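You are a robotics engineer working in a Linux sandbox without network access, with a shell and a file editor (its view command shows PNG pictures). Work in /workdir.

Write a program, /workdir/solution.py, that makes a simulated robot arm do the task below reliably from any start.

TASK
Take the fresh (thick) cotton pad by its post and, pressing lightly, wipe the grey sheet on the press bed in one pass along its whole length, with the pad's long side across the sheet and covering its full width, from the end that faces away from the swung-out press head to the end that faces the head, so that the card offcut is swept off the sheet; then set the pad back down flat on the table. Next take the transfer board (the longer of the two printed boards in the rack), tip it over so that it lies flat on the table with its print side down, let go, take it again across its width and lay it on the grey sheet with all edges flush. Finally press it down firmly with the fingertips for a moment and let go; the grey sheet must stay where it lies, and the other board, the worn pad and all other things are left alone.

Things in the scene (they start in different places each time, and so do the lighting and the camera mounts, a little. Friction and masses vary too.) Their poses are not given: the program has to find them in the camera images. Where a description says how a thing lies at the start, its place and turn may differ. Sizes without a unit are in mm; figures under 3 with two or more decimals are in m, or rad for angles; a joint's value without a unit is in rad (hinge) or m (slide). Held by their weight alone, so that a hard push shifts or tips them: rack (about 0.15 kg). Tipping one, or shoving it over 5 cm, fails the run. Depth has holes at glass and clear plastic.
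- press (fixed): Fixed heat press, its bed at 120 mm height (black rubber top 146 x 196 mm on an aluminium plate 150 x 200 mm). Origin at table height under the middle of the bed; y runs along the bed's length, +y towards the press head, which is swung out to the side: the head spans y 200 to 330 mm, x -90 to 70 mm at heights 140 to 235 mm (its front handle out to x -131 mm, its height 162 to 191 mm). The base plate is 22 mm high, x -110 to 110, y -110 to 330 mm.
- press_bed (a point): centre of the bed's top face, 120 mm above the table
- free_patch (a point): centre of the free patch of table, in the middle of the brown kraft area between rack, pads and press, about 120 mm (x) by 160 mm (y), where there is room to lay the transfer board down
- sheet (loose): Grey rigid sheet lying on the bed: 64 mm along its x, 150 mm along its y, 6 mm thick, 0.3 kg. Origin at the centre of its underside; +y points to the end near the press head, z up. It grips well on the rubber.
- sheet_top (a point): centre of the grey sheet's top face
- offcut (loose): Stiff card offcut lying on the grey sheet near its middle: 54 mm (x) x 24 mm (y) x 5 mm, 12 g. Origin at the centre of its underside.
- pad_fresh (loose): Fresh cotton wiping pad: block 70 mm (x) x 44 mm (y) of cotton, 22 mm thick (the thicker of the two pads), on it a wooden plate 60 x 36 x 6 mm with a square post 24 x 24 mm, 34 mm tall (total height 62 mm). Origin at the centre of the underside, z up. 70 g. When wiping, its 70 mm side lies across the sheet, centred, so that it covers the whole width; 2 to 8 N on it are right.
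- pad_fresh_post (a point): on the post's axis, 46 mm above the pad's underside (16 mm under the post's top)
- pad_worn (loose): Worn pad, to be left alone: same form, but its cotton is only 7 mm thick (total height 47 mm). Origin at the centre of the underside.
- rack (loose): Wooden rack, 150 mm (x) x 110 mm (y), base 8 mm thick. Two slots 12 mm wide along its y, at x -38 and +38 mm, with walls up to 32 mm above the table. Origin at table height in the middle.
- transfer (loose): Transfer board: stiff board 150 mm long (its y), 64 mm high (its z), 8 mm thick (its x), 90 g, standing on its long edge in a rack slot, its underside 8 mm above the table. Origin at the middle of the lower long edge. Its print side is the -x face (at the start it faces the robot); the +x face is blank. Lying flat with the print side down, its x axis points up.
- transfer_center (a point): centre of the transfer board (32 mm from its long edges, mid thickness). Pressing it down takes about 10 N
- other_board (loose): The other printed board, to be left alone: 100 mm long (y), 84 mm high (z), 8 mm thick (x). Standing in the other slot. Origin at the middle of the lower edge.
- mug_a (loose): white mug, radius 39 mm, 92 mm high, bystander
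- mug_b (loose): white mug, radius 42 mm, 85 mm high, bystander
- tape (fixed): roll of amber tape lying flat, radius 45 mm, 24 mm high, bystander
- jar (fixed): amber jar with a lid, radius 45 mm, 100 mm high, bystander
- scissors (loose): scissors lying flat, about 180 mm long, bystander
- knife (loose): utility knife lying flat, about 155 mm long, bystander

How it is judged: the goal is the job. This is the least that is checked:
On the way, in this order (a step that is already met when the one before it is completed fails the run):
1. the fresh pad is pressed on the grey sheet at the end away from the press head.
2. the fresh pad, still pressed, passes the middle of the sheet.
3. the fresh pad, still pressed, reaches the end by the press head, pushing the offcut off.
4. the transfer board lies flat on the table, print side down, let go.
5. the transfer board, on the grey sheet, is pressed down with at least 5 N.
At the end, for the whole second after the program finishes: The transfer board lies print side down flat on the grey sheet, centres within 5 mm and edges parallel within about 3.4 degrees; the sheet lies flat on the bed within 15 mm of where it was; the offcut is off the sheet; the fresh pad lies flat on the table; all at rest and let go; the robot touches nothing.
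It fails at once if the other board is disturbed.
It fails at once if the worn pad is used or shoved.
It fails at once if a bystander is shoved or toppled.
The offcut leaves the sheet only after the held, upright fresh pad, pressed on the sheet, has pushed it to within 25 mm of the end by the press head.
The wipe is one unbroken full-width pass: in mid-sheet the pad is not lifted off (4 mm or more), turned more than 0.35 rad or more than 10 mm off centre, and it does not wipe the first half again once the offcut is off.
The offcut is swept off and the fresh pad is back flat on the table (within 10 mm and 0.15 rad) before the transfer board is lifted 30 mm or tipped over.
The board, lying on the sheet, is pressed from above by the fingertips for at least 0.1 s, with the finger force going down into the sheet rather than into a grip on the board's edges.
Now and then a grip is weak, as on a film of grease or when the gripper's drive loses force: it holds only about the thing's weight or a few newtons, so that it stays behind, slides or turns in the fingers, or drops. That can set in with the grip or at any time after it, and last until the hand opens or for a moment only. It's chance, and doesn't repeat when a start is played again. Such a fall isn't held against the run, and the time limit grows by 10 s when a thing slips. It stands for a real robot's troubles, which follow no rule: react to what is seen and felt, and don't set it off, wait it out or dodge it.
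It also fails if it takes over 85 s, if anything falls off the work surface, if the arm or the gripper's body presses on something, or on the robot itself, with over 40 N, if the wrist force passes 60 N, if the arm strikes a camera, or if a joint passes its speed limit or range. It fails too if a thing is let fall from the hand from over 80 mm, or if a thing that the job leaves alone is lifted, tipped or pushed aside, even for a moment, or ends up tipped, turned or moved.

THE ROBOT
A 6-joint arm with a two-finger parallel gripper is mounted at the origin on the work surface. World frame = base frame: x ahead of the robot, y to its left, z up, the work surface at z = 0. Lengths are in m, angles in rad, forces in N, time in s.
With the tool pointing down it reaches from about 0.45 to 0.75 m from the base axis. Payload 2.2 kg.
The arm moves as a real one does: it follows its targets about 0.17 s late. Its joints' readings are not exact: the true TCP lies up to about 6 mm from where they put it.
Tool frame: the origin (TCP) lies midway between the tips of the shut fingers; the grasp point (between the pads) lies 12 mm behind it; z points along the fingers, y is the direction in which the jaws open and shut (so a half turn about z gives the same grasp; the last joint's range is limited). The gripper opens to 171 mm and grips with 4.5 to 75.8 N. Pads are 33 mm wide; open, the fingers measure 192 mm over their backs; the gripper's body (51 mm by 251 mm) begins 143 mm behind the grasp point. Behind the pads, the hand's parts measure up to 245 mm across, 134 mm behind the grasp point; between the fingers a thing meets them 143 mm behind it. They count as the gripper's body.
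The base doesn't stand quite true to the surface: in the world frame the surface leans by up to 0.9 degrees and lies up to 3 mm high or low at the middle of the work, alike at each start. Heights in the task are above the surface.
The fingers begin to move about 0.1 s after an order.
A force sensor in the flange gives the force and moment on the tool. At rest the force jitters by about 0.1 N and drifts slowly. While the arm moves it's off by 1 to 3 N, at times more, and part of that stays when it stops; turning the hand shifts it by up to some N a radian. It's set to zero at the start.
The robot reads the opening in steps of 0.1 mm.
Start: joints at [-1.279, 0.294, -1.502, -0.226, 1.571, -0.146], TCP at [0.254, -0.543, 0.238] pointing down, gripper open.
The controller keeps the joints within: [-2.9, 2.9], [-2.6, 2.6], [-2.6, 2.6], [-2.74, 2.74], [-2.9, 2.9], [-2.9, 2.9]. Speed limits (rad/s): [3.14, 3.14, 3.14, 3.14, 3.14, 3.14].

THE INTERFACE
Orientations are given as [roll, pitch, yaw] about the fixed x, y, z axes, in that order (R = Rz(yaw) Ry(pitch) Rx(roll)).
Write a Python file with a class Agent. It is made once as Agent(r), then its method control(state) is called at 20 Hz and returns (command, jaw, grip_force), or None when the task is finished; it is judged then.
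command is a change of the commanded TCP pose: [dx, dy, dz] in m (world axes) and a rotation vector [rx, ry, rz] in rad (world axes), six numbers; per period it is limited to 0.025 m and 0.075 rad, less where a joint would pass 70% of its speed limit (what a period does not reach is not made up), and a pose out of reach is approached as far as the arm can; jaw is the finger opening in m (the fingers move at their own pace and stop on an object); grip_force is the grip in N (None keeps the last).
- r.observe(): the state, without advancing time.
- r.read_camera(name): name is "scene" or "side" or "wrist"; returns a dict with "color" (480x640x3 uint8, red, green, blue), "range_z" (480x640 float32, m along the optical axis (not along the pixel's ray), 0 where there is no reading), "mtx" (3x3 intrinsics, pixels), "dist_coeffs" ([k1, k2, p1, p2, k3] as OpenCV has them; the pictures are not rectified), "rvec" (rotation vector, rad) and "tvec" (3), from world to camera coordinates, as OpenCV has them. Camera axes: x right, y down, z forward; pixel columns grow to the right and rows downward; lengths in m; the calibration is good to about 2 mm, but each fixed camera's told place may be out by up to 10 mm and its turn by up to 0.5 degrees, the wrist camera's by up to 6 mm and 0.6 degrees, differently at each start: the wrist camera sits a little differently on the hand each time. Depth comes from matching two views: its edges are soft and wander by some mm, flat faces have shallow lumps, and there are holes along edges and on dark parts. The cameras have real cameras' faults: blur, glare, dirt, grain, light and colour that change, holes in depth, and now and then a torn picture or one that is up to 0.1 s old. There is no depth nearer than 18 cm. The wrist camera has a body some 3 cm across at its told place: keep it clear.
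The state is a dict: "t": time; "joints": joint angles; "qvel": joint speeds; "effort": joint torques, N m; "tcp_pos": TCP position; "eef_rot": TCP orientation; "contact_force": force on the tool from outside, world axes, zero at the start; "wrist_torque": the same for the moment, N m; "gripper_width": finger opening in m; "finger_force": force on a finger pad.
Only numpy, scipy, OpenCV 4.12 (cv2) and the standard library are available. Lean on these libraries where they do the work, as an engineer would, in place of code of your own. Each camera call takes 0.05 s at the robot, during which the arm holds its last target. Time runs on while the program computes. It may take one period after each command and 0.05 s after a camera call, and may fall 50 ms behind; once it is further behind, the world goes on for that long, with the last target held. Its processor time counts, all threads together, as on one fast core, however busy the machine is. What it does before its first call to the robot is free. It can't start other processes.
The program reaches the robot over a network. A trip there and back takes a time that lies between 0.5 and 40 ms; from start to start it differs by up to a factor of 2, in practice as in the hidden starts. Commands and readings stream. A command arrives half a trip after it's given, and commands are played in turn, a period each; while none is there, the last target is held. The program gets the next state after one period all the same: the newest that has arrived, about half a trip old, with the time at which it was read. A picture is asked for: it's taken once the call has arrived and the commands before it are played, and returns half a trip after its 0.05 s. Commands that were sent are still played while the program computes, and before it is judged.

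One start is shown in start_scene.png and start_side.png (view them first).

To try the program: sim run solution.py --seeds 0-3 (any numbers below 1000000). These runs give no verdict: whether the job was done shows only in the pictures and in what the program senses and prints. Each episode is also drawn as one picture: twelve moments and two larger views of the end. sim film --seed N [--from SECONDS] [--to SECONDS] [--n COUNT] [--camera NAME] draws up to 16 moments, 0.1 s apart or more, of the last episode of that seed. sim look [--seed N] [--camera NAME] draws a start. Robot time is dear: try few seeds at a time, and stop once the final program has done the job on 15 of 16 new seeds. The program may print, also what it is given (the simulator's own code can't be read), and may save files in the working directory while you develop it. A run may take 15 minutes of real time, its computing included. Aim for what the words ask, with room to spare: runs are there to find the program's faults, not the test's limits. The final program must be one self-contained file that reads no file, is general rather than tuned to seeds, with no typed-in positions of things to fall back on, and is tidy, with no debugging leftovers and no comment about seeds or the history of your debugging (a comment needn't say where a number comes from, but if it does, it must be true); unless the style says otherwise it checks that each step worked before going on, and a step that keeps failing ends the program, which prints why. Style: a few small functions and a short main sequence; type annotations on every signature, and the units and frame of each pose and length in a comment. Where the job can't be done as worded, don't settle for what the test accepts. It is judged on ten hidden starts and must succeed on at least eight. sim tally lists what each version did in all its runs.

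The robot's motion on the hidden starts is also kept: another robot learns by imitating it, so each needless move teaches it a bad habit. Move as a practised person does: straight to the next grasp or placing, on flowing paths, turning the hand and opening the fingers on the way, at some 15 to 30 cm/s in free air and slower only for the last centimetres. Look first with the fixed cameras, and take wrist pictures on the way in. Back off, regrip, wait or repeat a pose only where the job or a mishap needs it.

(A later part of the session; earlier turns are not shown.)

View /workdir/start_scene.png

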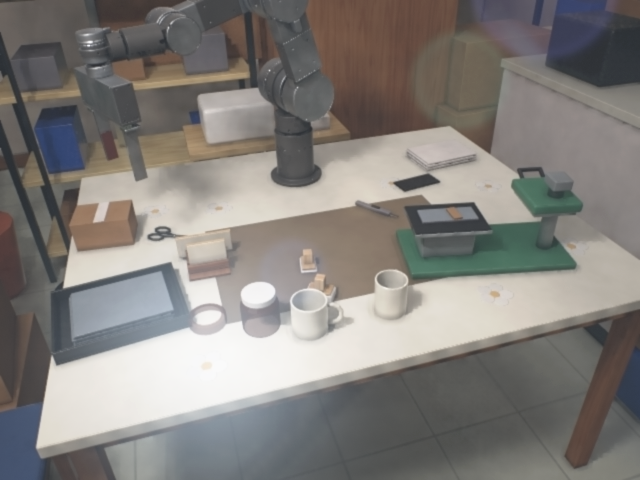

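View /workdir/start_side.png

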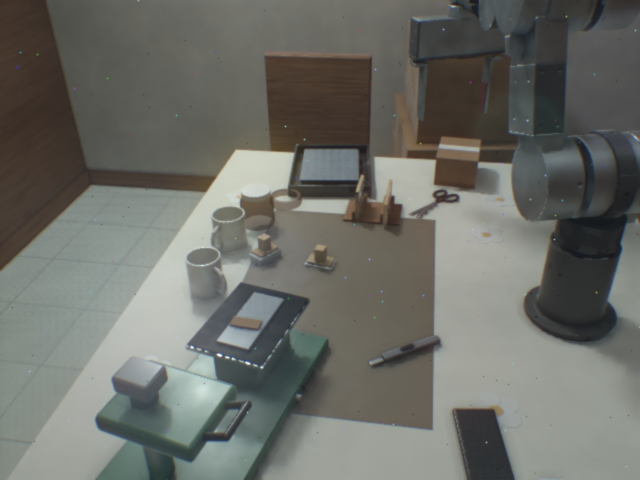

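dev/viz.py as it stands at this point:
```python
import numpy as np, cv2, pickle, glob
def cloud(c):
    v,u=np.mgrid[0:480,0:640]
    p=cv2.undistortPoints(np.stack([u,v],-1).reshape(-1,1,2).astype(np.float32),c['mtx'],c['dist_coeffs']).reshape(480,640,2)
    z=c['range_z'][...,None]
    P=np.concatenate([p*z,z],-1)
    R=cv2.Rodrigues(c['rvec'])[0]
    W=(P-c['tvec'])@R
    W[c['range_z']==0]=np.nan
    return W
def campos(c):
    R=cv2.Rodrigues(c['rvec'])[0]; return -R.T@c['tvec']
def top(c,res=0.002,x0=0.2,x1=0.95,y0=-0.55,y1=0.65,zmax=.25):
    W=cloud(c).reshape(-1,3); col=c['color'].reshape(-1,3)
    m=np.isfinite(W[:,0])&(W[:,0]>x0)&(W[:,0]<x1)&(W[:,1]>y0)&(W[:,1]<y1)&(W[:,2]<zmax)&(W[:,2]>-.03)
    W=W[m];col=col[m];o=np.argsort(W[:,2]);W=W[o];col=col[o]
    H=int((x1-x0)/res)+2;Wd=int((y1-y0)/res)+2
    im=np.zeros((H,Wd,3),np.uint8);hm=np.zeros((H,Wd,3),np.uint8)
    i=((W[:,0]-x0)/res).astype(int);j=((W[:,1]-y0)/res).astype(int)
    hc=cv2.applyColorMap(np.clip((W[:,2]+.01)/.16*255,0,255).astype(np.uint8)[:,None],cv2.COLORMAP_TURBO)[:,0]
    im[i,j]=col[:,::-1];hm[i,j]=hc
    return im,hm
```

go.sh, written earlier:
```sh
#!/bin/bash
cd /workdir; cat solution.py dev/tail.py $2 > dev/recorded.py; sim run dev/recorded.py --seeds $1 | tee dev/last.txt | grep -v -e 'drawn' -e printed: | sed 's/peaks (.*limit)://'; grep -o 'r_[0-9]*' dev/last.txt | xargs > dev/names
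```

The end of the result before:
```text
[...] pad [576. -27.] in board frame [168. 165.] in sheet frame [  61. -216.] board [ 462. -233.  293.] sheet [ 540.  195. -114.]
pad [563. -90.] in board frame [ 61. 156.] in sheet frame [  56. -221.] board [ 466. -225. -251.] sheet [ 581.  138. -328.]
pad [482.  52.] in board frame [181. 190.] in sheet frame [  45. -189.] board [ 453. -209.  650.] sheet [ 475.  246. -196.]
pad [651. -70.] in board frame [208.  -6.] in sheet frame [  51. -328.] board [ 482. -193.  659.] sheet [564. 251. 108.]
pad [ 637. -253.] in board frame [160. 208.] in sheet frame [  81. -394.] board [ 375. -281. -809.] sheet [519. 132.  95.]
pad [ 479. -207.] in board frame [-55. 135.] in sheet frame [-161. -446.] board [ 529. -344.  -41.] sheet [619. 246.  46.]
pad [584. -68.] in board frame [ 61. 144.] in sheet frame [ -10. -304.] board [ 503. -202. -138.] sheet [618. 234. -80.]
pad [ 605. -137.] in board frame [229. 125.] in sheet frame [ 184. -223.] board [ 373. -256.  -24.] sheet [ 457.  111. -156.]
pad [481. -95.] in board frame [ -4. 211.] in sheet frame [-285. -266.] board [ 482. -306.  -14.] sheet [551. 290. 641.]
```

```bash
cd /workdir; cat > dev/inj_tmpl.py <<'E'

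_FAULTS = FAULTS   # (phase, seconds into it)
_Rec2 = Agent
class Agent(_Rec2):
    def __init__(s, r):
        super().__init__(r); s.todo = list(_FAULTS); s.since = None; s.until = -1
    def control(s, st):
        c = super().control(st)
        if c is None: return c
        if s.todo and s.since is None and s.log[-1][4].startswith(s.todo[0][0]) and s.hand.held: s.since = st['t']
        if s.since is not None and st['t'] - s.since >= s.todo[0][1]:
            print('INJECT', s.todo.pop(0), round(st['t'], 2), st['tcp_pos'].round(3)); s.since = None; s.until = st['t'] + .22; s.w = st['gripper_width'] + .003
        return (c[0], s.w, c[2]) if st['t'] < s.until else c
E
cat > dev/inj.sh <<'E'
#!/bin/bash
cd /workdir; sed "s#= FAULTS#= $2#" dev/inj_tmpl.py > dev/inj.py; dev/go.sh $1 dev/inj.py
E
chmod +x dev/inj.sh
dev/inj.sh 30-33 "[('wipe_sheet/sweep/travel',0.7),('wipe_sheet/move',0.0),('tip_board/tip_onto',0.6),('lay_board/travel',0.7)]"
```

```text
seed 30: ran (18.81 s, 0.6 s of it while the program computed)
   {'wrist_N': 3.24, 'joint_speed': 0.43}
    INJECT ('wipe_sheet/sweep/travel', 0.7) 6.36 [ 0.578 -0.077  0.198]
    6.9 s, wipe_sheet: it slipped out of the fingers
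    10.8 s, wipe_sheet: the upright fresh pad is not to be seen
    14.2 s, wipe_sheet: the upright fresh pad is not to be seen
    17.3 s, wipe_sheet: the upright fresh pad is not to be seen
    Giving up: wipe_sheet failed 4 times.
    saved r_1799221005644 t=17.3
seed 31: ran (18.4 s, 0.57 s of it while the program computed)
   {'wrist_N': 3.52, 'joint_speed': 0.43}
    INJECT ('wipe_sheet/sweep/travel', 0.7) 6.4 [0.616 0.013 0.198]
    6.9 s, wipe_sheet: it slipped out of the fingers
    10.6 s, wipe_sheet: the upright fresh pad is not to be seen
    13.8 s, wipe_sheet: the upright fresh pad is not to be seen
    16.9 s, wipe_sheet: the upright fresh pad is not to be seen
    Giving up: wipe_sheet failed 4 times.
    saved r_1799221006935 t=16.9
seed 32: stopped at 12.44 s: the force at the wrist passed 60 N (12.44 s)
   {'wrist_N': 61.83, 'joint_speed': 0.53}
    INJECT ('wipe_sheet/sweep/travel', 0.7) 6.71 [ 0.57  -0.103  0.197]
    7.2 s, wipe_sheet: it slipped out of the fingers
    10.0 s, wipe_sheet: the fresh pad is not where it was seen
    12.4 s, wipe_sheet: the hand bumped into something
seed 33: ran (19.24 s, 0.62 s of it while the program computed)
   {'wrist_N': 3.08, 'joint_speed': 0.43}
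    INJECT ('wipe_sheet/sweep/travel', 0.7) 6.92 [0.656 0.046 0.198]
    7.4 s, wipe_sheet: it slipped out of the fingers
    11.2 s, wipe_sheet: the upright fresh pad is not to be seen
    14.5 s, wipe_sheet: the upright fresh pad is not to be seen
    17.7 s, wipe_sheet: the upright fresh pad is not to be seen
    Giving up: wipe_sheet failed 4 times.
    saved r_1799221005162 t=17.7
4 run
```

```bash
cd /workdir; cat > dev/crop.py <<'E'
import sys;sys.path.insert(0,'/workdir/dev')
from viz import *
o=[]
for n in sys.argv[2:]:
    d=pickle.load(open('/workdir/data/%s.pkl'%n,'rb'))
    S=[s for s in d['shots'] if s[1]=='wrist' and s[0]>float(sys.argv[1])]
    row=[cv2.resize(s[2]['color'][:420,:,::-1],None,fx=.75,fy=.75) for s in (S[0],S[min(1,len(S)-1)],S[-1])]+[cv2.resize(d['shots'][-2][2]['color'][100:380,100:526,::-1],(480,315))]
    o.append(np.hstack(row))
cv2.imwrite('/workdir/pics/w.png',np.vstack(o))
E
python3 dev/crop.py 6.5 $(cat dev/names); grep drawn dev/last.txt; sim film --seed 32 --from 6.6 --to 12.4 --n 12 --camera wrist
```

View /workdir/pics/w.png

```text
seed 30 drawn, picture: /workdir/pics/film_49_30.png
seed 31 drawn, picture: /workdir/pics/film_49_31.png
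seed 32 drawn, picture: /workdir/pics/film_49_32.png
seed 33 drawn, picture: /workdir/pics/film_49_33.png
picture: /workdir/pics/part_1_32.png
```

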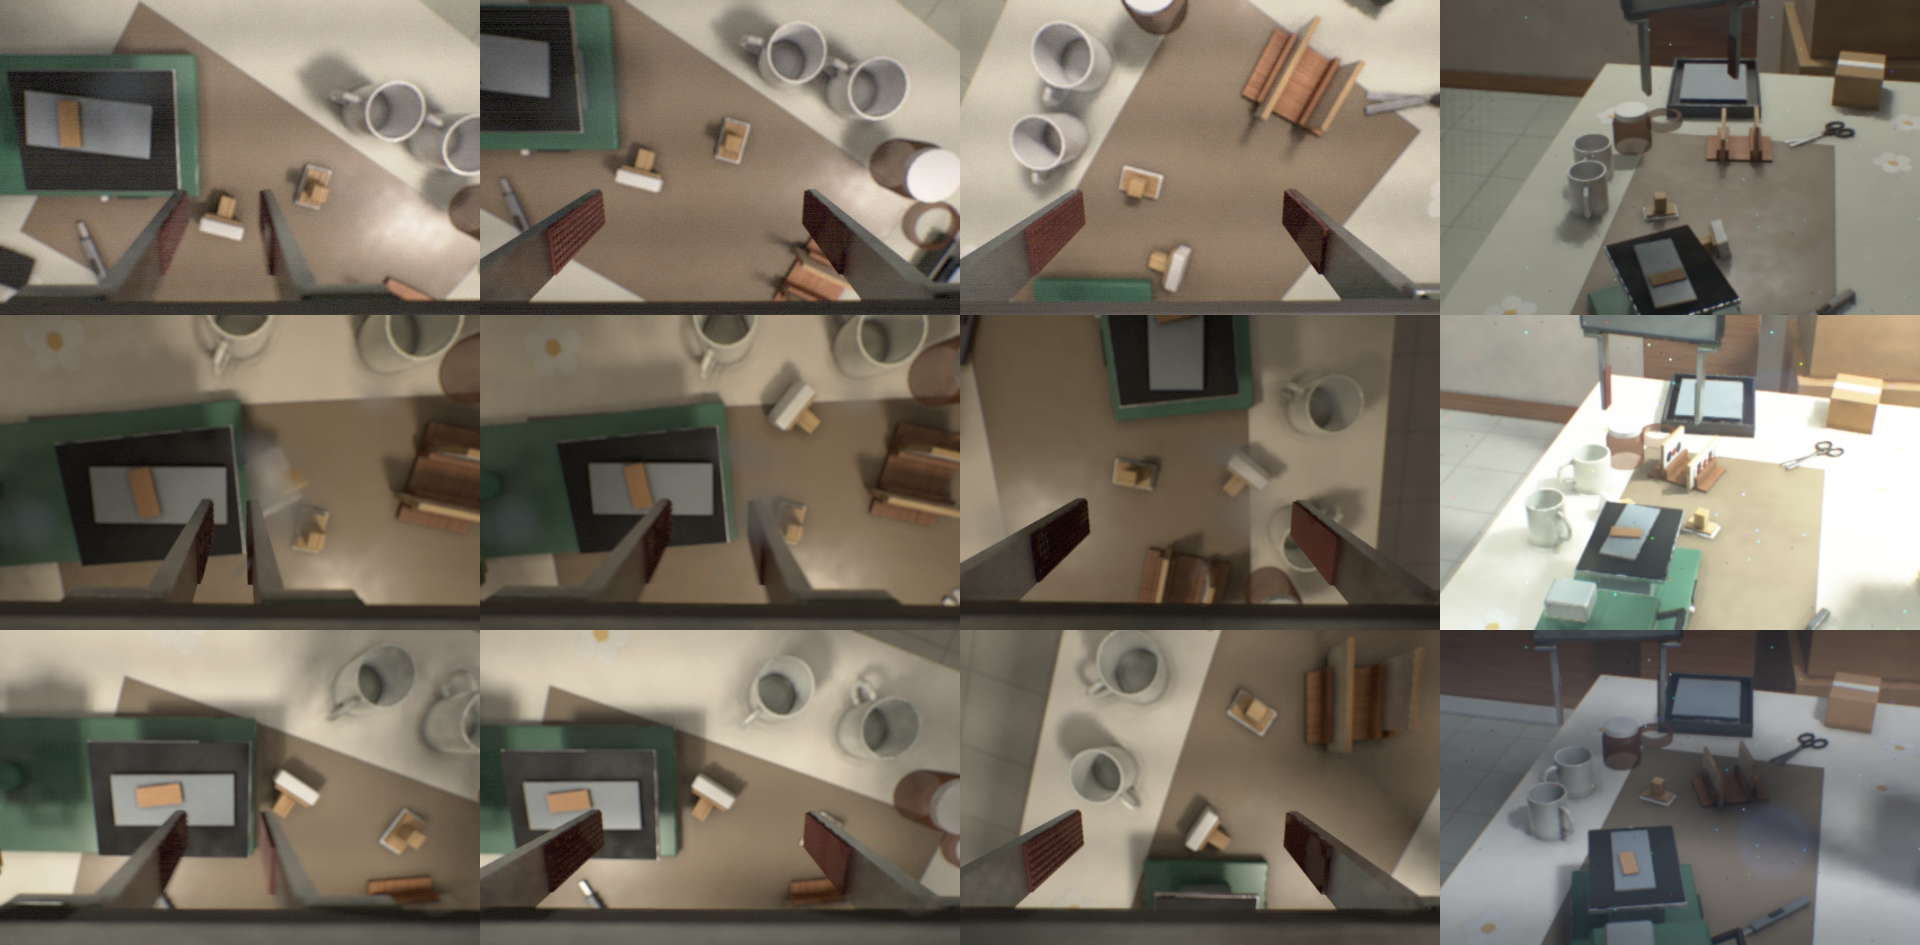

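View /workdir/pics/part_1_32.png

```bash
cd /workdir; cat solution.py | sed -n 1,420p
```

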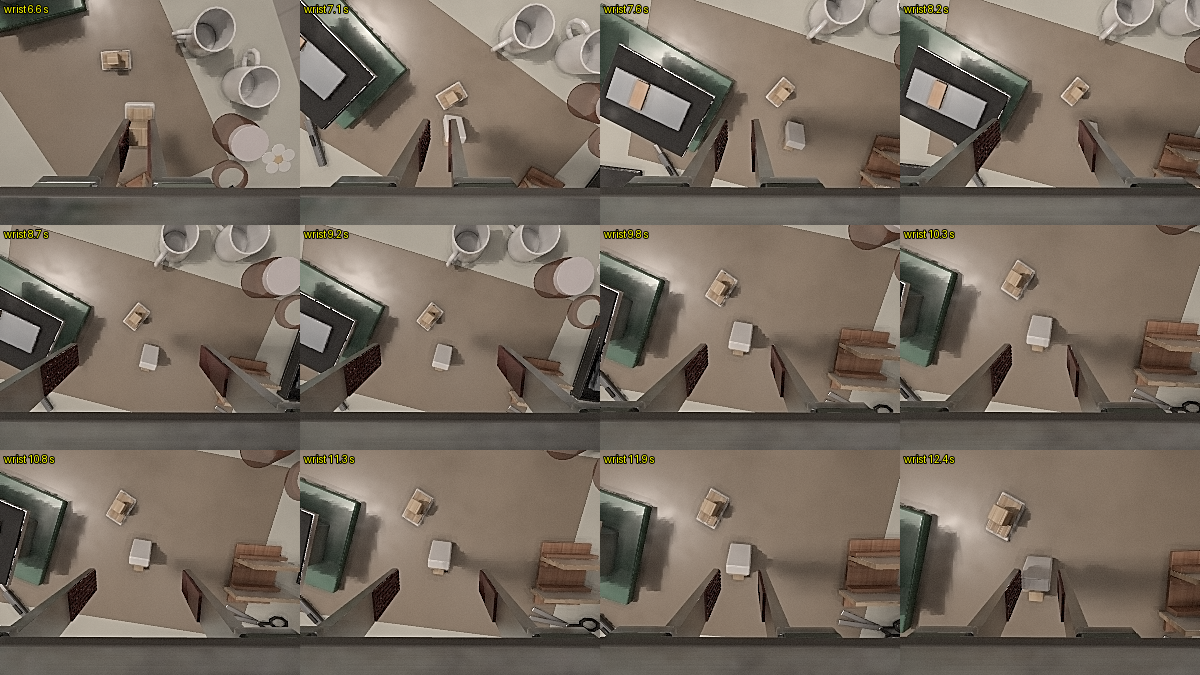

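```text
"""Wipe the sheet on the press bed, tip the transfer board over, lay it on the sheet and press it.

Units are m, rad, N and s. Positions are in the base frame unless a comment says otherwise.
A "level" is a height above the table. The "pose" of a thing is [x, y, z, yaw] of the middle of
its top face, yaw being the direction of its x axis. A "hand pose" is [x, y, z, yaw, lean] of the
TCP: the fingers point down, the jaws open across yaw, and lean tilts the wrist towards yaw.
"""
from functools import partial
from typing import Any, Callable, Generator, Iterator, Optional, Sequence

import cv2
import numpy as np
from scipy import ndimage, optimize
from scipy.spatial.transform import Rotation

Array = np.ndarray
Command = tuple[Array, float, float]
Motion = Generator[Command, None, Any]
Size = tuple[float, float]

# Sizes along a thing's own x and y, m.
POST, COTTON = (0.024, 0.024), (0.070, 0.044)
BOARD, BOARD_EDGE = (0.064, 0.150), (0.008, 0.150)  # lying (like the sheet) and standing
# Heights above a thing's own underside, m.
POST_TOP, PLATE_TOP, COTTON_TOP, THICKNESS = 0.062, 0.028, 0.022, 0.008
# Levels, m.
BASE_TOP, RACKED_TOP, BED_TOP, SHEET_TOP = 0.022, 0.072, 0.120, 0.126
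HOVER = 0.150  # fingertips pass over everything but the press head

PAD_GRIP = 0.029  # fingertips above the pad's underside, m
END_GRIP = 0.016  # fingertips below the standing board's top edge, m
TIP_ANGLE = 0.55  # lean of the board when its lower edge meets the table, rad
WIPE_FORCE, PRESS_FORCE = 4.3, 11.0  # N
TRIES = 4  # for each step

PERIOD, LAG = 0.05, 0.2  # s
OPEN, CREEP = 0.171, 0.007  # m, m/s
START = np.array([0.254, -0.543, 0.238, -1.133, 0.0])  # hand pose commanded at the start
FINGERTIP = (0.0155, 0.0, -0.0055)  # midpoint of the fingertips' corners as depth shows them, tool frame, m
X, Y, Z, YAW, LEAN = np.eye(5)  # unit steps of a hand pose

# Plan of the table within the arm's reach: corner [x, y] in m, number of cells, cell size in m.
MAP_LOW, MAP_SHAPE, CELL = np.array([0.25, -0.50]), (130, 230), 0.005


class Mishap(Exception):
    """A step did not work; it may be tried again."""


def wrap(angle: float, period: float) -> float:
    return (angle + period / 2) % period - period / 2


def axes(yaw: float) -> Array:
    """Rows: the x and y axes of a thing turned by yaw, in the base frame's xy plane."""
    return np.array([[np.cos(yaw), np.sin(yaw)], [-np.sin(yaw), np.cos(yaw)]])


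def at(pose: Array, x: float = 0.0, y: float = 0.0, z: float = 0.0, turn: float = 0.0,
       lean: float = 0.0) -> Array:
    """The hand pose at x, y, z (m, in the frame of pose), turned from it by turn (rad)."""
    return np.r_[pose[:2] + np.array([x, y]) @ axes(pose[3]), pose[2] + z, pose[3] + turn, lean]


def is_flush(pose: Array, other: Array) -> bool:
    """Whether two poses agree, seen from above, to 3.5 mm and 2 degrees."""
    return np.linalg.norm((pose - other)[:2]) < 0.0035 and abs(pose[3] - other[3]) < 0.035


def attitude(hand_pose: Array) -> Rotation:
    return Rotation.from_euler("xyz", [np.pi, hand_pose[4], hand_pose[3]])


def joints(xy: Array, z: float, yaw: float, lean: float) -> Array:
    """Angles (rad) of the first four joints at one or many hand poses (xy: 2 or n x 2, m)."""
    offset, shoulder, upper, fore, wrist, hand = 0.0875, 0.3192, 0.3147, 0.2872, 0.2224, 0.3176  # links, m
    back = np.sin(lean) * axes(yaw)[0]  # level part of the direction from the fingertips to the wrist
    x, y = (xy + hand * back).T
    radius = np.sqrt(np.maximum(x * x + y * y - offset ** 2, 1e-6))
    swing = np.arctan2(y, x) - np.arctan2(offset, radius)
    pitch = np.arctan2(np.cos(lean), -back[0] * np.cos(swing) - back[1] * np.sin(swing))
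    out, up = radius - wrist * np.sin(pitch), z + hand * np.cos(lean) - shoulder - wrist * np.cos(pitch)
    bend = np.arccos(np.clip((out ** 2 + up ** 2 - upper ** 2 - fore ** 2) / (2 * upper * fore), -1, 1))
    rise = np.arctan2(out, up) - np.arctan2(fore * np.sin(bend), upper + fore * np.cos(bend))
    return np.array([swing, rise, -bend, pitch - rise - bend])


def reachable(xy: Array, z: float, yaw: float, lean: float) -> Array:
    """Whether the elbow is neither folded up nor stretched out at these hand poses."""
    elbow = joints(xy, z, yaw, lean)[2]
    return (elbow > -2.5) & (elbow < -0.65)


# ---------------------------------------------------------------- seeing

class View:
    """One undistorted picture, with each pixel's place (base frame, m) and level (m)."""

    def __init__(self, shot: dict, correction: Optional[Array] = None) -> None:
        """correction: 4 x 4 transform from the told camera frame to the true one."""
        self.k = k = shot["mtx"]
        grid, _ = cv2.initUndistortRectifyMap(k, shot["dist_coeffs"], None, k, (640, 480), cv2.CV_32FC2)
        red, green, blue = cv2.split(np.float32(cv2.remap(shot["color"], grid, None, cv2.INTER_LINEAR)))
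        self.grey = (red + green + blue) / 3
        self.brown = cv2.blur(red - blue, (3, 3)) / cv2.blur(red + blue + 1, (3, 3))
        depth = cv2.remap(shot["range_z"], grid, None, cv2.INTER_NEAREST)
        depth[depth == 0] = np.nan
        told = np.vstack([np.c_[cv2.Rodrigues(shot["rvec"])[0], shot["tvec"]], [0, 0, 0, 1]])
        self.to_camera = told if correction is None else correction @ told
        u = np.float32((np.arange(640) - k[0, 2]) / k[0, 0])
        v = np.float32((np.arange(480) - k[1, 2]) / k[1, 1])[:, None]
        self.points = cv2.transform(cv2.merge([depth * u, depth * v, depth]),
                                    np.linalg.inv(self.to_camera)[:3])
        self.table = fit_table(self.points[::6, ::6].reshape(-1, 3))
        self.level = cv2.transform(self.points, np.insert(-self.table, 2, 1.0)[None])

    def plan(self, image: Array, level: float, pose: Array, shape: Sequence[int], cell: float) -> Array:
        """The image as seen from above on a level: centred on pose, rows along its x, cell in m."""
        step = axes(pose[3])[::-1].T * cell
        xy = np.vstack([np.c_[step, pose[:2] - step @ (np.array(shape[::-1]) - 1) / 2], [0, 0, 1]])
        to_base = np.insert(xy, 2, self.table @ xy + level * xy[2], axis=0)
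        return cv2.warpPerspective(image, self.k @ self.to_camera[:3] @ to_base, tuple(shape[::-1]),
                                   flags=cv2.INTER_LINEAR | cv2.WARP_INVERSE_MAP)

    def flush_with(self, level: float, below: float, above: float) -> Array:
        """Evidence per pixel: 1 on the level, -1 well below it, 0 if hidden by something higher."""
        drop = level - self.level
        return np.where(drop > -above, np.clip(1.5 - 1.5 * drop / below, -1, 1), 0).astype(np.float32)

    def count(self, low: float, high: float) -> Array:
        """Number of pixels between two levels in each cell of the table plan."""
        cells = (self.points[(self.level > low) & (self.level < high)][:, :2] - MAP_LOW) / CELL
        return cv2.calcHist([np.float32(cells)[:, None]], [0, 1], None, MAP_SHAPE,
                            [0, MAP_SHAPE[0], 0, MAP_SHAPE[1]])

    def counts(self) -> Array:
        """Table plans of bare table, of things on it, of the racked board's height and of taller things."""
        bands = ((-0.004, 0.004), (0.005, 0.135), (0.055, RACKED_TOP + 0.004), (RACKED_TOP + 0.009, 0.11))
        return np.array([self.count(*band) for band in bands])


def fit_table(points: Array) -> Array:
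    """The table's plane [a, b, c], z = a x + b y + c, from points (n x 3, base frame, m)."""
    points = points[np.abs(points[:, 2]) < 0.03]
    if len(points) < 100:
        raise Mishap("the table is not in the picture")
    basis, z = np.c_[points[:, :2], np.ones(len(points))], points[:, 2]
    plane = np.array([0, 0, np.percentile(z, 30)])
    for band in (0.008, 0.005, 0.003, 0.002):
        near = np.abs(z - basis @ plane) < band
        plane = np.linalg.lstsq(basis[near], z[near], rcond=None)[0]
    return plane


def match(view: View, evidence: Array, level: float, size: Size, near: Array, reach: float,
          turns: Array, cell: float, band: float) -> tuple[float, Array]:
    """Score and pose of the rectangle with the most evidence just inside and least just outside."""
    inner = 2 * np.round(np.array(size) / cell / 2).astype(int)
    rim, span = round(band / cell), round(reach / cell)
    core, n = min(rim, inner.min() // 2), 2 * span + 1
    best = (-np.inf, near)
    for yaw in near[3] + turns:
        total = cv2.integral(view.plan(evidence, level, np.r_[near[:3], yaw], inner + 2 * (rim + span), cell))
        score = np.zeros((n, n))
        for weight, grow in ((2, 0), (-1, rim), (-1, -core)):
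            a, (b, c) = rim - grow, inner + rim + grow
            score += weight * (total[b:b + n, c:c + n] - total[a:a + n, c:c + n]
                               - total[b:b + n, a:a + n] + total[a:a + n, a:a + n])
        score = cv2.GaussianBlur(score, (5, 5), 0.8) / (np.prod(inner + 2 * rim) - np.prod(inner - 2 * core))
        peak = np.unravel_index(score.argmax(), score.shape)
        if score[peak] > best[0]:
            xy = near[:2] + (np.array(peak) - span) * cell @ axes(yaw)
            best = score[peak], np.r_[xy, view.table @ np.r_[xy, 1] + level, yaw]
    return best


def find(view: View, evidence: Array, level: float, size: Size, near: Array, reach: float,
         turn: float) -> tuple[float, Array]:
    """Score (at most 1) and pose of a rectangle within reach (m) and turn (rad) of the pose near."""
    step = 0.007 / max(size)
    n = np.ceil(turn / step)
    score, pose = match(view, evidence, level, size, near, reach, step * np.arange(-n, n + 1), 0.002, 0.006)
    fine = step * np.linspace(-0.75, 0.75, 11)
    return score, match(view, evidence, level, size, pose, 0.004, fine, 0.0005, 0.003)[1]


def sharpen(view: View, image: Array, level: float, pose: Array) -> Array:
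    """Pose of the sheet or lying board fitted to its bright-to-dark edges; NaN pixels are left out."""
    cell, rim, piece = 0.0005, 10, 8  # m; cells searched each side of an edge; cells averaged along it
    plan = view.plan(image, level, pose, np.round(np.array(BOARD) / cell).astype(int) + 2 * rim, cell)
    rows = []  # for each piece of edge: its shift per [x, y, yaw, growth], its shift seen (m), its contrast
    for turns, (nx, ny) in enumerate(((-1, 0), (0, 1), (1, 0), (0, -1))):
        strip = np.rot90(plan, turns)[:2 * rim, rim + 4:-rim - 4]
        for i in range(0, strip.shape[1] - piece + 1, piece):
            slope = np.diff(strip[:, i:i + piece].mean(1))
            weight = np.maximum(slope - slope.max() / 2, 0)
            if weight.sum() > 0:
                along = (i + (piece - strip.shape[1]) / 2) * cell
                shift = cell * (rim - 1 - weight @ np.arange(len(slope)) / weight.sum())
                rows.append([nx, ny, along, 1, shift, slope.max()])
    rows = np.reshape(rows, (-1, 6))
    if len(rows) < 20:
        return pose
    rows = rows[rows[:, 5] > 0.4 * np.median(rows[:, 5])]

    def misfit(change: Array) -> Array:
        return np.r_[rows[:, :4] @ change - rows[:, 4], 0.05 * change[:2]]

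    x, y, turn, _ = optimize.least_squares(misfit, np.zeros(4), loss="soft_l1", f_scale=0.0003, gtol=1e-12).x
    return at(pose, x, y, turn=turn)[:4]


def find_pad(view: View, near: Array, reach: float = 0.3,
             supports: Sequence[float] = (0.0, SHEET_TOP, BED_TOP, BASE_TOP)) -> Optional[Array]:
    """Pose of the fresh pad, at the top of its post, standing on one of the levels in supports."""
    for support in supports:
        top, cotton = support + POST_TOP, support + COTTON_TOP
        score, post = find(view, view.flush_with(top, 0.007, 0.007), top, POST, near, reach, np.pi / 4)
        check, block = find(view, view.flush_with(cotton, 0.011, 0.012), cotton, COTTON, post, 0.006, np.pi / 2)
        if score > 0.4 and check > 0.35:
            return np.r_[(post[:2] + block[:2]) / 2, post[2], block[3]]
    return None


def find_sheet(view: View, near: Array, reach: float, turn: float, use_depth: bool) -> Array:
    """Pose of the grey sheet: brighter and higher than the bed, and less brown than the offcut."""
    grey, brown = (view.plan(image, SHEET_TOP, near, (60, 90), 0.002) for image in (view.grey, view.brown))
    hidden = cv2.dilate(np.float32(view.level > SHEET_TOP + 0.012), np.ones((9, 9))) * use_depth
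    shown = (grey > 0) & (view.plan(hidden, SHEET_TOP, near, (60, 90), 0.002) == 0)
    if shown.mean() < 0.2:
        raise Mishap("the press bed is hidden")
    dark, bright = np.percentile(grey[shown], [25, 80])
    own = np.percentile(brown[shown & (grey >= (dark + bright) / 2)], 30)
    image = (view.grey - dark) / (bright - dark + 1e-3) * np.clip(1.5 - (view.brown - own) / 0.15, 0, 1)
    evidence = np.clip(2 * image - 1, -1, 1)
    if use_depth:
        evidence = (2 * evidence + view.flush_with(SHEET_TOP, 0.0045, 0.008)) / 3
    score, pose = find(view, np.float32(evidence * (1 - hidden)), SHEET_TOP, BOARD, near, reach, turn)
    if score < 0.15:
        raise Mishap("the grey sheet is not to be seen")
    return sharpen(view, np.float32(np.where(hidden, np.nan, image)), SHEET_TOP, pose)


def find_press(view: View) -> Array:
    """Rough pose of the bed, its y axis pointing at the head."""
    centres = []
    for low, high in ((BED_TOP - 0.01, BED_TOP + 0.015), (0.15, 0.24)):
        labels, n = ndimage.label(ndimage.binary_opening(view.count(low, high) > 0, np.ones((4, 4))))
        if n == 0:
            raise Mishap("the press is not to be seen")
        largest = labels == 1 + np.bincount(labels.ravel())[1:].argmax()
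        centres.append(MAP_LOW + CELL * (np.array(ndimage.center_of_mass(largest)) + 0.5))
    dx, dy = centres[1] - centres[0]
    return np.r_[centres[0], BED_TOP, np.arctan2(-dx, dy)]


def offcut_tint(view: View, sheet: Array) -> Array:
    """How much browner than the rest the sheet is, per mm from its end away from the head."""
    tint = cv2.blur(view.plan(view.brown, SHEET_TOP, sheet, (54, 150), 0.001), (3, 15))
    return (tint - np.median(tint)).max(0)


def guess_pads(views: Sequence[View]) -> list[Array]:
    """Rough poses of small lone things as high as a pad, the likeliest first."""
    score = np.zeros(MAP_SHAPE)
    for view in views:
        low, tall = np.minimum(view.count(0.028, 0.06), 4), np.minimum(view.count(0.066, 0.25), 4)
        blob = ndimage.gaussian_filter(low, 2.5) - 2 * ndimage.gaussian_filter(low, 8)
        score += np.maximum(blob - 4 * ndimage.gaussian_filter(tall, 5), 0)
    peaks = np.argwhere((score == ndimage.maximum_filter(score, 15)) & (score > 0.2))
    places = MAP_LOW + CELL * (peaks[np.argsort(-score[tuple(peaks.T)])] + 0.5)
    return [np.r_[xy, 0.0, 0.0] for xy in places[reachable(places, HOVER, 0.0, 0.0)]]


def find_standing(counts: Array) -> Optional[Array]:
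    """Rough pose of the standing transfer board: the longest thin thing of just its height."""
    _, _, edge, taller = counts > 2
    labels, n = ndimage.label(edge & ~ndimage.binary_dilation(taller, np.ones((5, 5))), np.ones((3, 3)))
    best = (0.04, None)
    for label in range(1, n + 1):
        centre, (a, b), angle = cv2.minAreaRect(np.float32(MAP_LOW + CELL * (np.argwhere(labels == label) + 0.5)))
        if best[0] < max(a, b) < 0.18 and min(a, b) < 0.03:
            best = max(a, b), np.r_[centre, RACKED_TOP, wrap(np.radians(angle + 90 * (a > b)), np.pi)]
    return best[1]


def measure_standing(view: View) -> Optional[Array]:
    """Pose of the standing board's top edge, if its whole length is in the picture."""
    rough = find_standing(view.counts())
    if rough is None:
        return None
    solid = cv2.morphologyEx(view.level, cv2.MORPH_GRADIENT, np.ones((3, 3))) < 0.012
    points = view.points[solid & (view.level > 0.056) & (view.level < RACKED_TOP + 0.004)]
    local = (points[:, :2] - rough[:2]) @ axes(rough[3]).T
    points = points[(np.abs(local[:, 0]) < 0.018) & (np.abs(local[:, 1]) < 0.11)]
    if len(points) < 100:
        return None
    dx, dy, x, y = cv2.fitLine(points[:, :2], cv2.DIST_HUBER, 0.003, 1e-4, 1e-4).ravel()
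    yaw = wrap(np.arctan2(-dx, dy), np.pi)
    across, along = axes(yaw) @ (points[:, :2] - (x, y)).T
    ends = np.percentile(along, [0.5, 99.5])
    if abs(np.ptp(ends) - BOARD[1]) > 0.008:
        return None
    top = np.percentile(points[:, 2], 90)
    return at(np.array([x, y, top, yaw]), np.median(across[points[:, 2] > top - 0.002]), ends.mean())[:4]


def find_lying(view: View, near: Array, reach: float, turn: float) -> Optional[Array]:
    """Pose of the transfer board lying flat, which must show its blank side."""
    for top in np.array([0.0, SHEET_TOP, BASE_TOP]) + THICKNESS:
        score, pose = find(view, view.flush_with(top, 0.006, 0.005), top, BOARD, near, reach, turn)
        if score > 0.4:
            face = view.plan(view.grey, top, pose, (25, 65), 0.002)
            if np.mean(face < 0.5 * np.percentile(face, 80)) > 0.15 and top < SHEET_TOP:
                raise Mishap("the board lies with its print side up")
            return sharpen(view, view.grey, top, pose)
    return None


def fingertip(points: Array, side: int) -> Array:
    """An open finger's tip corner on its pad's face and the camera's side; tool frame, m; NaN if unseen."""
    x, y, _ = points[(points[:, 1] * side > 0.06) & (np.abs(points[:, 2] + 0.034) < 0.016)].T
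    if len(x) < 200:
        return np.full(3, np.nan)
    front = np.percentile(x, 95)
    face = np.median(y[x < front - 0.006])
    front = np.median(x[((y - face) * side > 0.002) & (x > front - 0.004)])
    z = points[(np.abs(points[:, 1] - face) < 0.001) & (np.abs(points[:, 0] - front + 0.016) < 0.011), 2]
    return np.array([front, face, np.percentile(z, 99) if len(z) else np.nan])


def calibrate_wrist(shots: Sequence[dict], state: dict) -> tuple[Array, Array]:
    """From where the wrist camera sees the open fingers of the resting hand, two 4 x 4 transforms:
    told camera frame to true camera frame, and true camera frame to tool frame."""
    tool = np.eye(4)
    tool[:3] = np.c_[Rotation.from_euler("xyz", state["eef_rot"]).as_matrix(), state["tcp_pos"]]
    tips = []
    for view in map(View, shots):
        points = cv2.transform(view.points, np.linalg.inv(tool)[:3]).reshape(-1, 3)
        tips.append([fingertip(points[points[:, 2] < 0.015], side) for side in (-1, 1)])
    left, right = np.nanmedian(tips, axis=0)
    shift = (left + right) / 2 - FINGERTIP
    if not np.linalg.norm(shift) < 0.015:
        raise Mishap("the wrist camera does not show the fingers")
    error = np.eye(4)  # from the true tool frame to the one the camera tells
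    error[:3] = np.c_[Rotation.from_euler("z", np.arctan2(left[0] - right[0], right[1] - left[1])).as_matrix(), shift]
    from_tool = view.to_camera @ tool
    return from_tool @ error @ np.linalg.inv(from_tool), np.linalg.inv(from_tool @ error)


def pad_in_hand(view: View, mount: Array) -> tuple[float, float]:
    """Middle of the held pad's underside along the tool's x and z, m, from the plate ahead of the fingers."""
    x, y, z = cv2.transform(view.points, (mount @ view.to_camera)[:3]).reshape(-1, 3).T
    ahead = (x > 0.018) & (x < 0.05) & (np.abs(y) < 0.012) & (np.abs(z - 0.014) < 0.02)
    x, z = x[ahead], z[ahead]
    if len(x) < 50:
        return 0.0, PAD_GRIP
    plate = np.percentile(z, 25)
    return np.clip(np.percentile(x[z < plate + 0.003], 98) - 0.029, -0.008, 0.008), plate + PLATE_TOP


def board_in_hand(view: View, mount: Array) -> tuple[float, float]:
    """Middle of the held board's underside along the tool's x and z, m."""
    to_tool = mount @ view.to_camera
    x, y, z = cv2.split(cv2.transform(view.points, to_tool[:3]))
    face = (np.abs(x) < 0.03) & (np.abs(y) < 0.02) & (np.abs(z) < 0.015)
    if face.sum() < 200:
        return 0.0, 0.002
    level, to_base = np.median(view.level[face]), np.linalg.inv(to_tool)
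    tcp = np.r_[to_base[:3, 3], np.arctan2(to_base[1, 0], to_base[0, 0]) - np.pi / 2]
    rough = find(view, view.flush_with(level, 0.008, 0.006), level, BOARD, tcp, 0.012, 0.0)[1]
    pose = sharpen(view, view.grey, level, rough)
    return axes(tcp[3])[1] @ (pose - tcp)[:2], np.median(z[face]) + THICKNESS


def choose_patch(free: Array, board: Array, sheet: Array, lean: float) -> Array:
    """Pose for the tipped board with room for it and the fingers; lean: the hand's at touchdown."""
    room = ndimage.distance_transform_edt(np.pad(free, 1))[1:-1, 1:-1]
    xy = MAP_LOW + CELL * (np.argwhere(room * CELL > 0.045) + 0.5)
    # Discs [x, y, radius] (m, frame of the lying board) that cover the board and the fingers.
    discs = [(x, y * side, r) for side in (-1, 1) for x, y, r in
             ((-0.015, 0.058, 0.025), (0.025, 0.058, 0.025), (-0.018, 0.08, 0.025), (0.005, 0.08, 0.025))]
    discs += [(-0.04, 0.0, 0.025), (0.04, 0.0, 0.025)]
    best = (-np.inf, None)
    for yaw in np.arange(-0.7, 0.71, 0.1):
        gap = np.min([ndimage.map_coordinates(room, ((xy + np.array([x, y]) @ axes(yaw) - MAP_LOW) / CELL - 0.5).T,
                                              order=1) * CELL - r for x, y, r in discs], axis=0)
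        way = np.linalg.norm(xy - board[:2], axis=1) + np.linalg.norm(xy - sheet[:2], axis=1)
        swing, _, elbow, _ = joints(xy, 0.0, yaw, 0.0)
        merit = (np.minimum(gap, 0.032) - 0.05 * way - 0.05 * np.maximum(-2.3 - elbow, 0)
                 - 0.006 * (abs(yaw - board[3]) + abs(yaw - sheet[3])))
        good = (gap > 0.003) & (yaw - swing < 1.1) & ((xy - sheet[:2]) @ axes(sheet[3])[1] < 0)
        good &= reachable(xy, 0.045, yaw, lean) & reachable(xy, HOVER, yaw, lean)
        good &= reachable(xy - 0.02 * axes(yaw)[0], 0.0, yaw, 0.0) & reachable(xy, HOVER + 0.02, yaw, 0.0)
        if good.any() and merit[good].max() > best[0]:
            best = merit[good].max(), np.r_[xy[good][merit[good].argmax()], 0.0, yaw]
    if best[1] is None:
        raise Mishap("there is no room to lay the board down")
    return best[1]


# ---------------------------------------------------------------- moving

class Hand:
    """Moves the TCP by smooth strokes that add up, so that one flows into the next."""

    def __init__(self) -> None:
        self.state: dict = {}
        self.sent, self.goal = START.copy(), START.copy()  # hand poses: commanded, and where strokes end
        self.strokes: list[tuple[Array, float, float]] = []  # change of hand pose, begin and end in s
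        self.clock = 0.0  # s
        self.jaw, self.grip = OPEN, 20.0  # m, N
        self.held: Optional[float] = None  # width of the thing in the fingers, m
        self.weak = False  # the grip has lost force since the fingers closed
        self.forces = [0.0]  # upward force on the hand, N, one reading a period

    def aim(self, clock: float) -> Array:
        """The hand pose that the strokes add up to at a time (s) on their clock."""
        return self.goal - sum(change * (1 + np.cos(np.pi * (clock - begin) / (end - begin))) / 2
                               for change, begin, end in self.strokes if clock < end)
```

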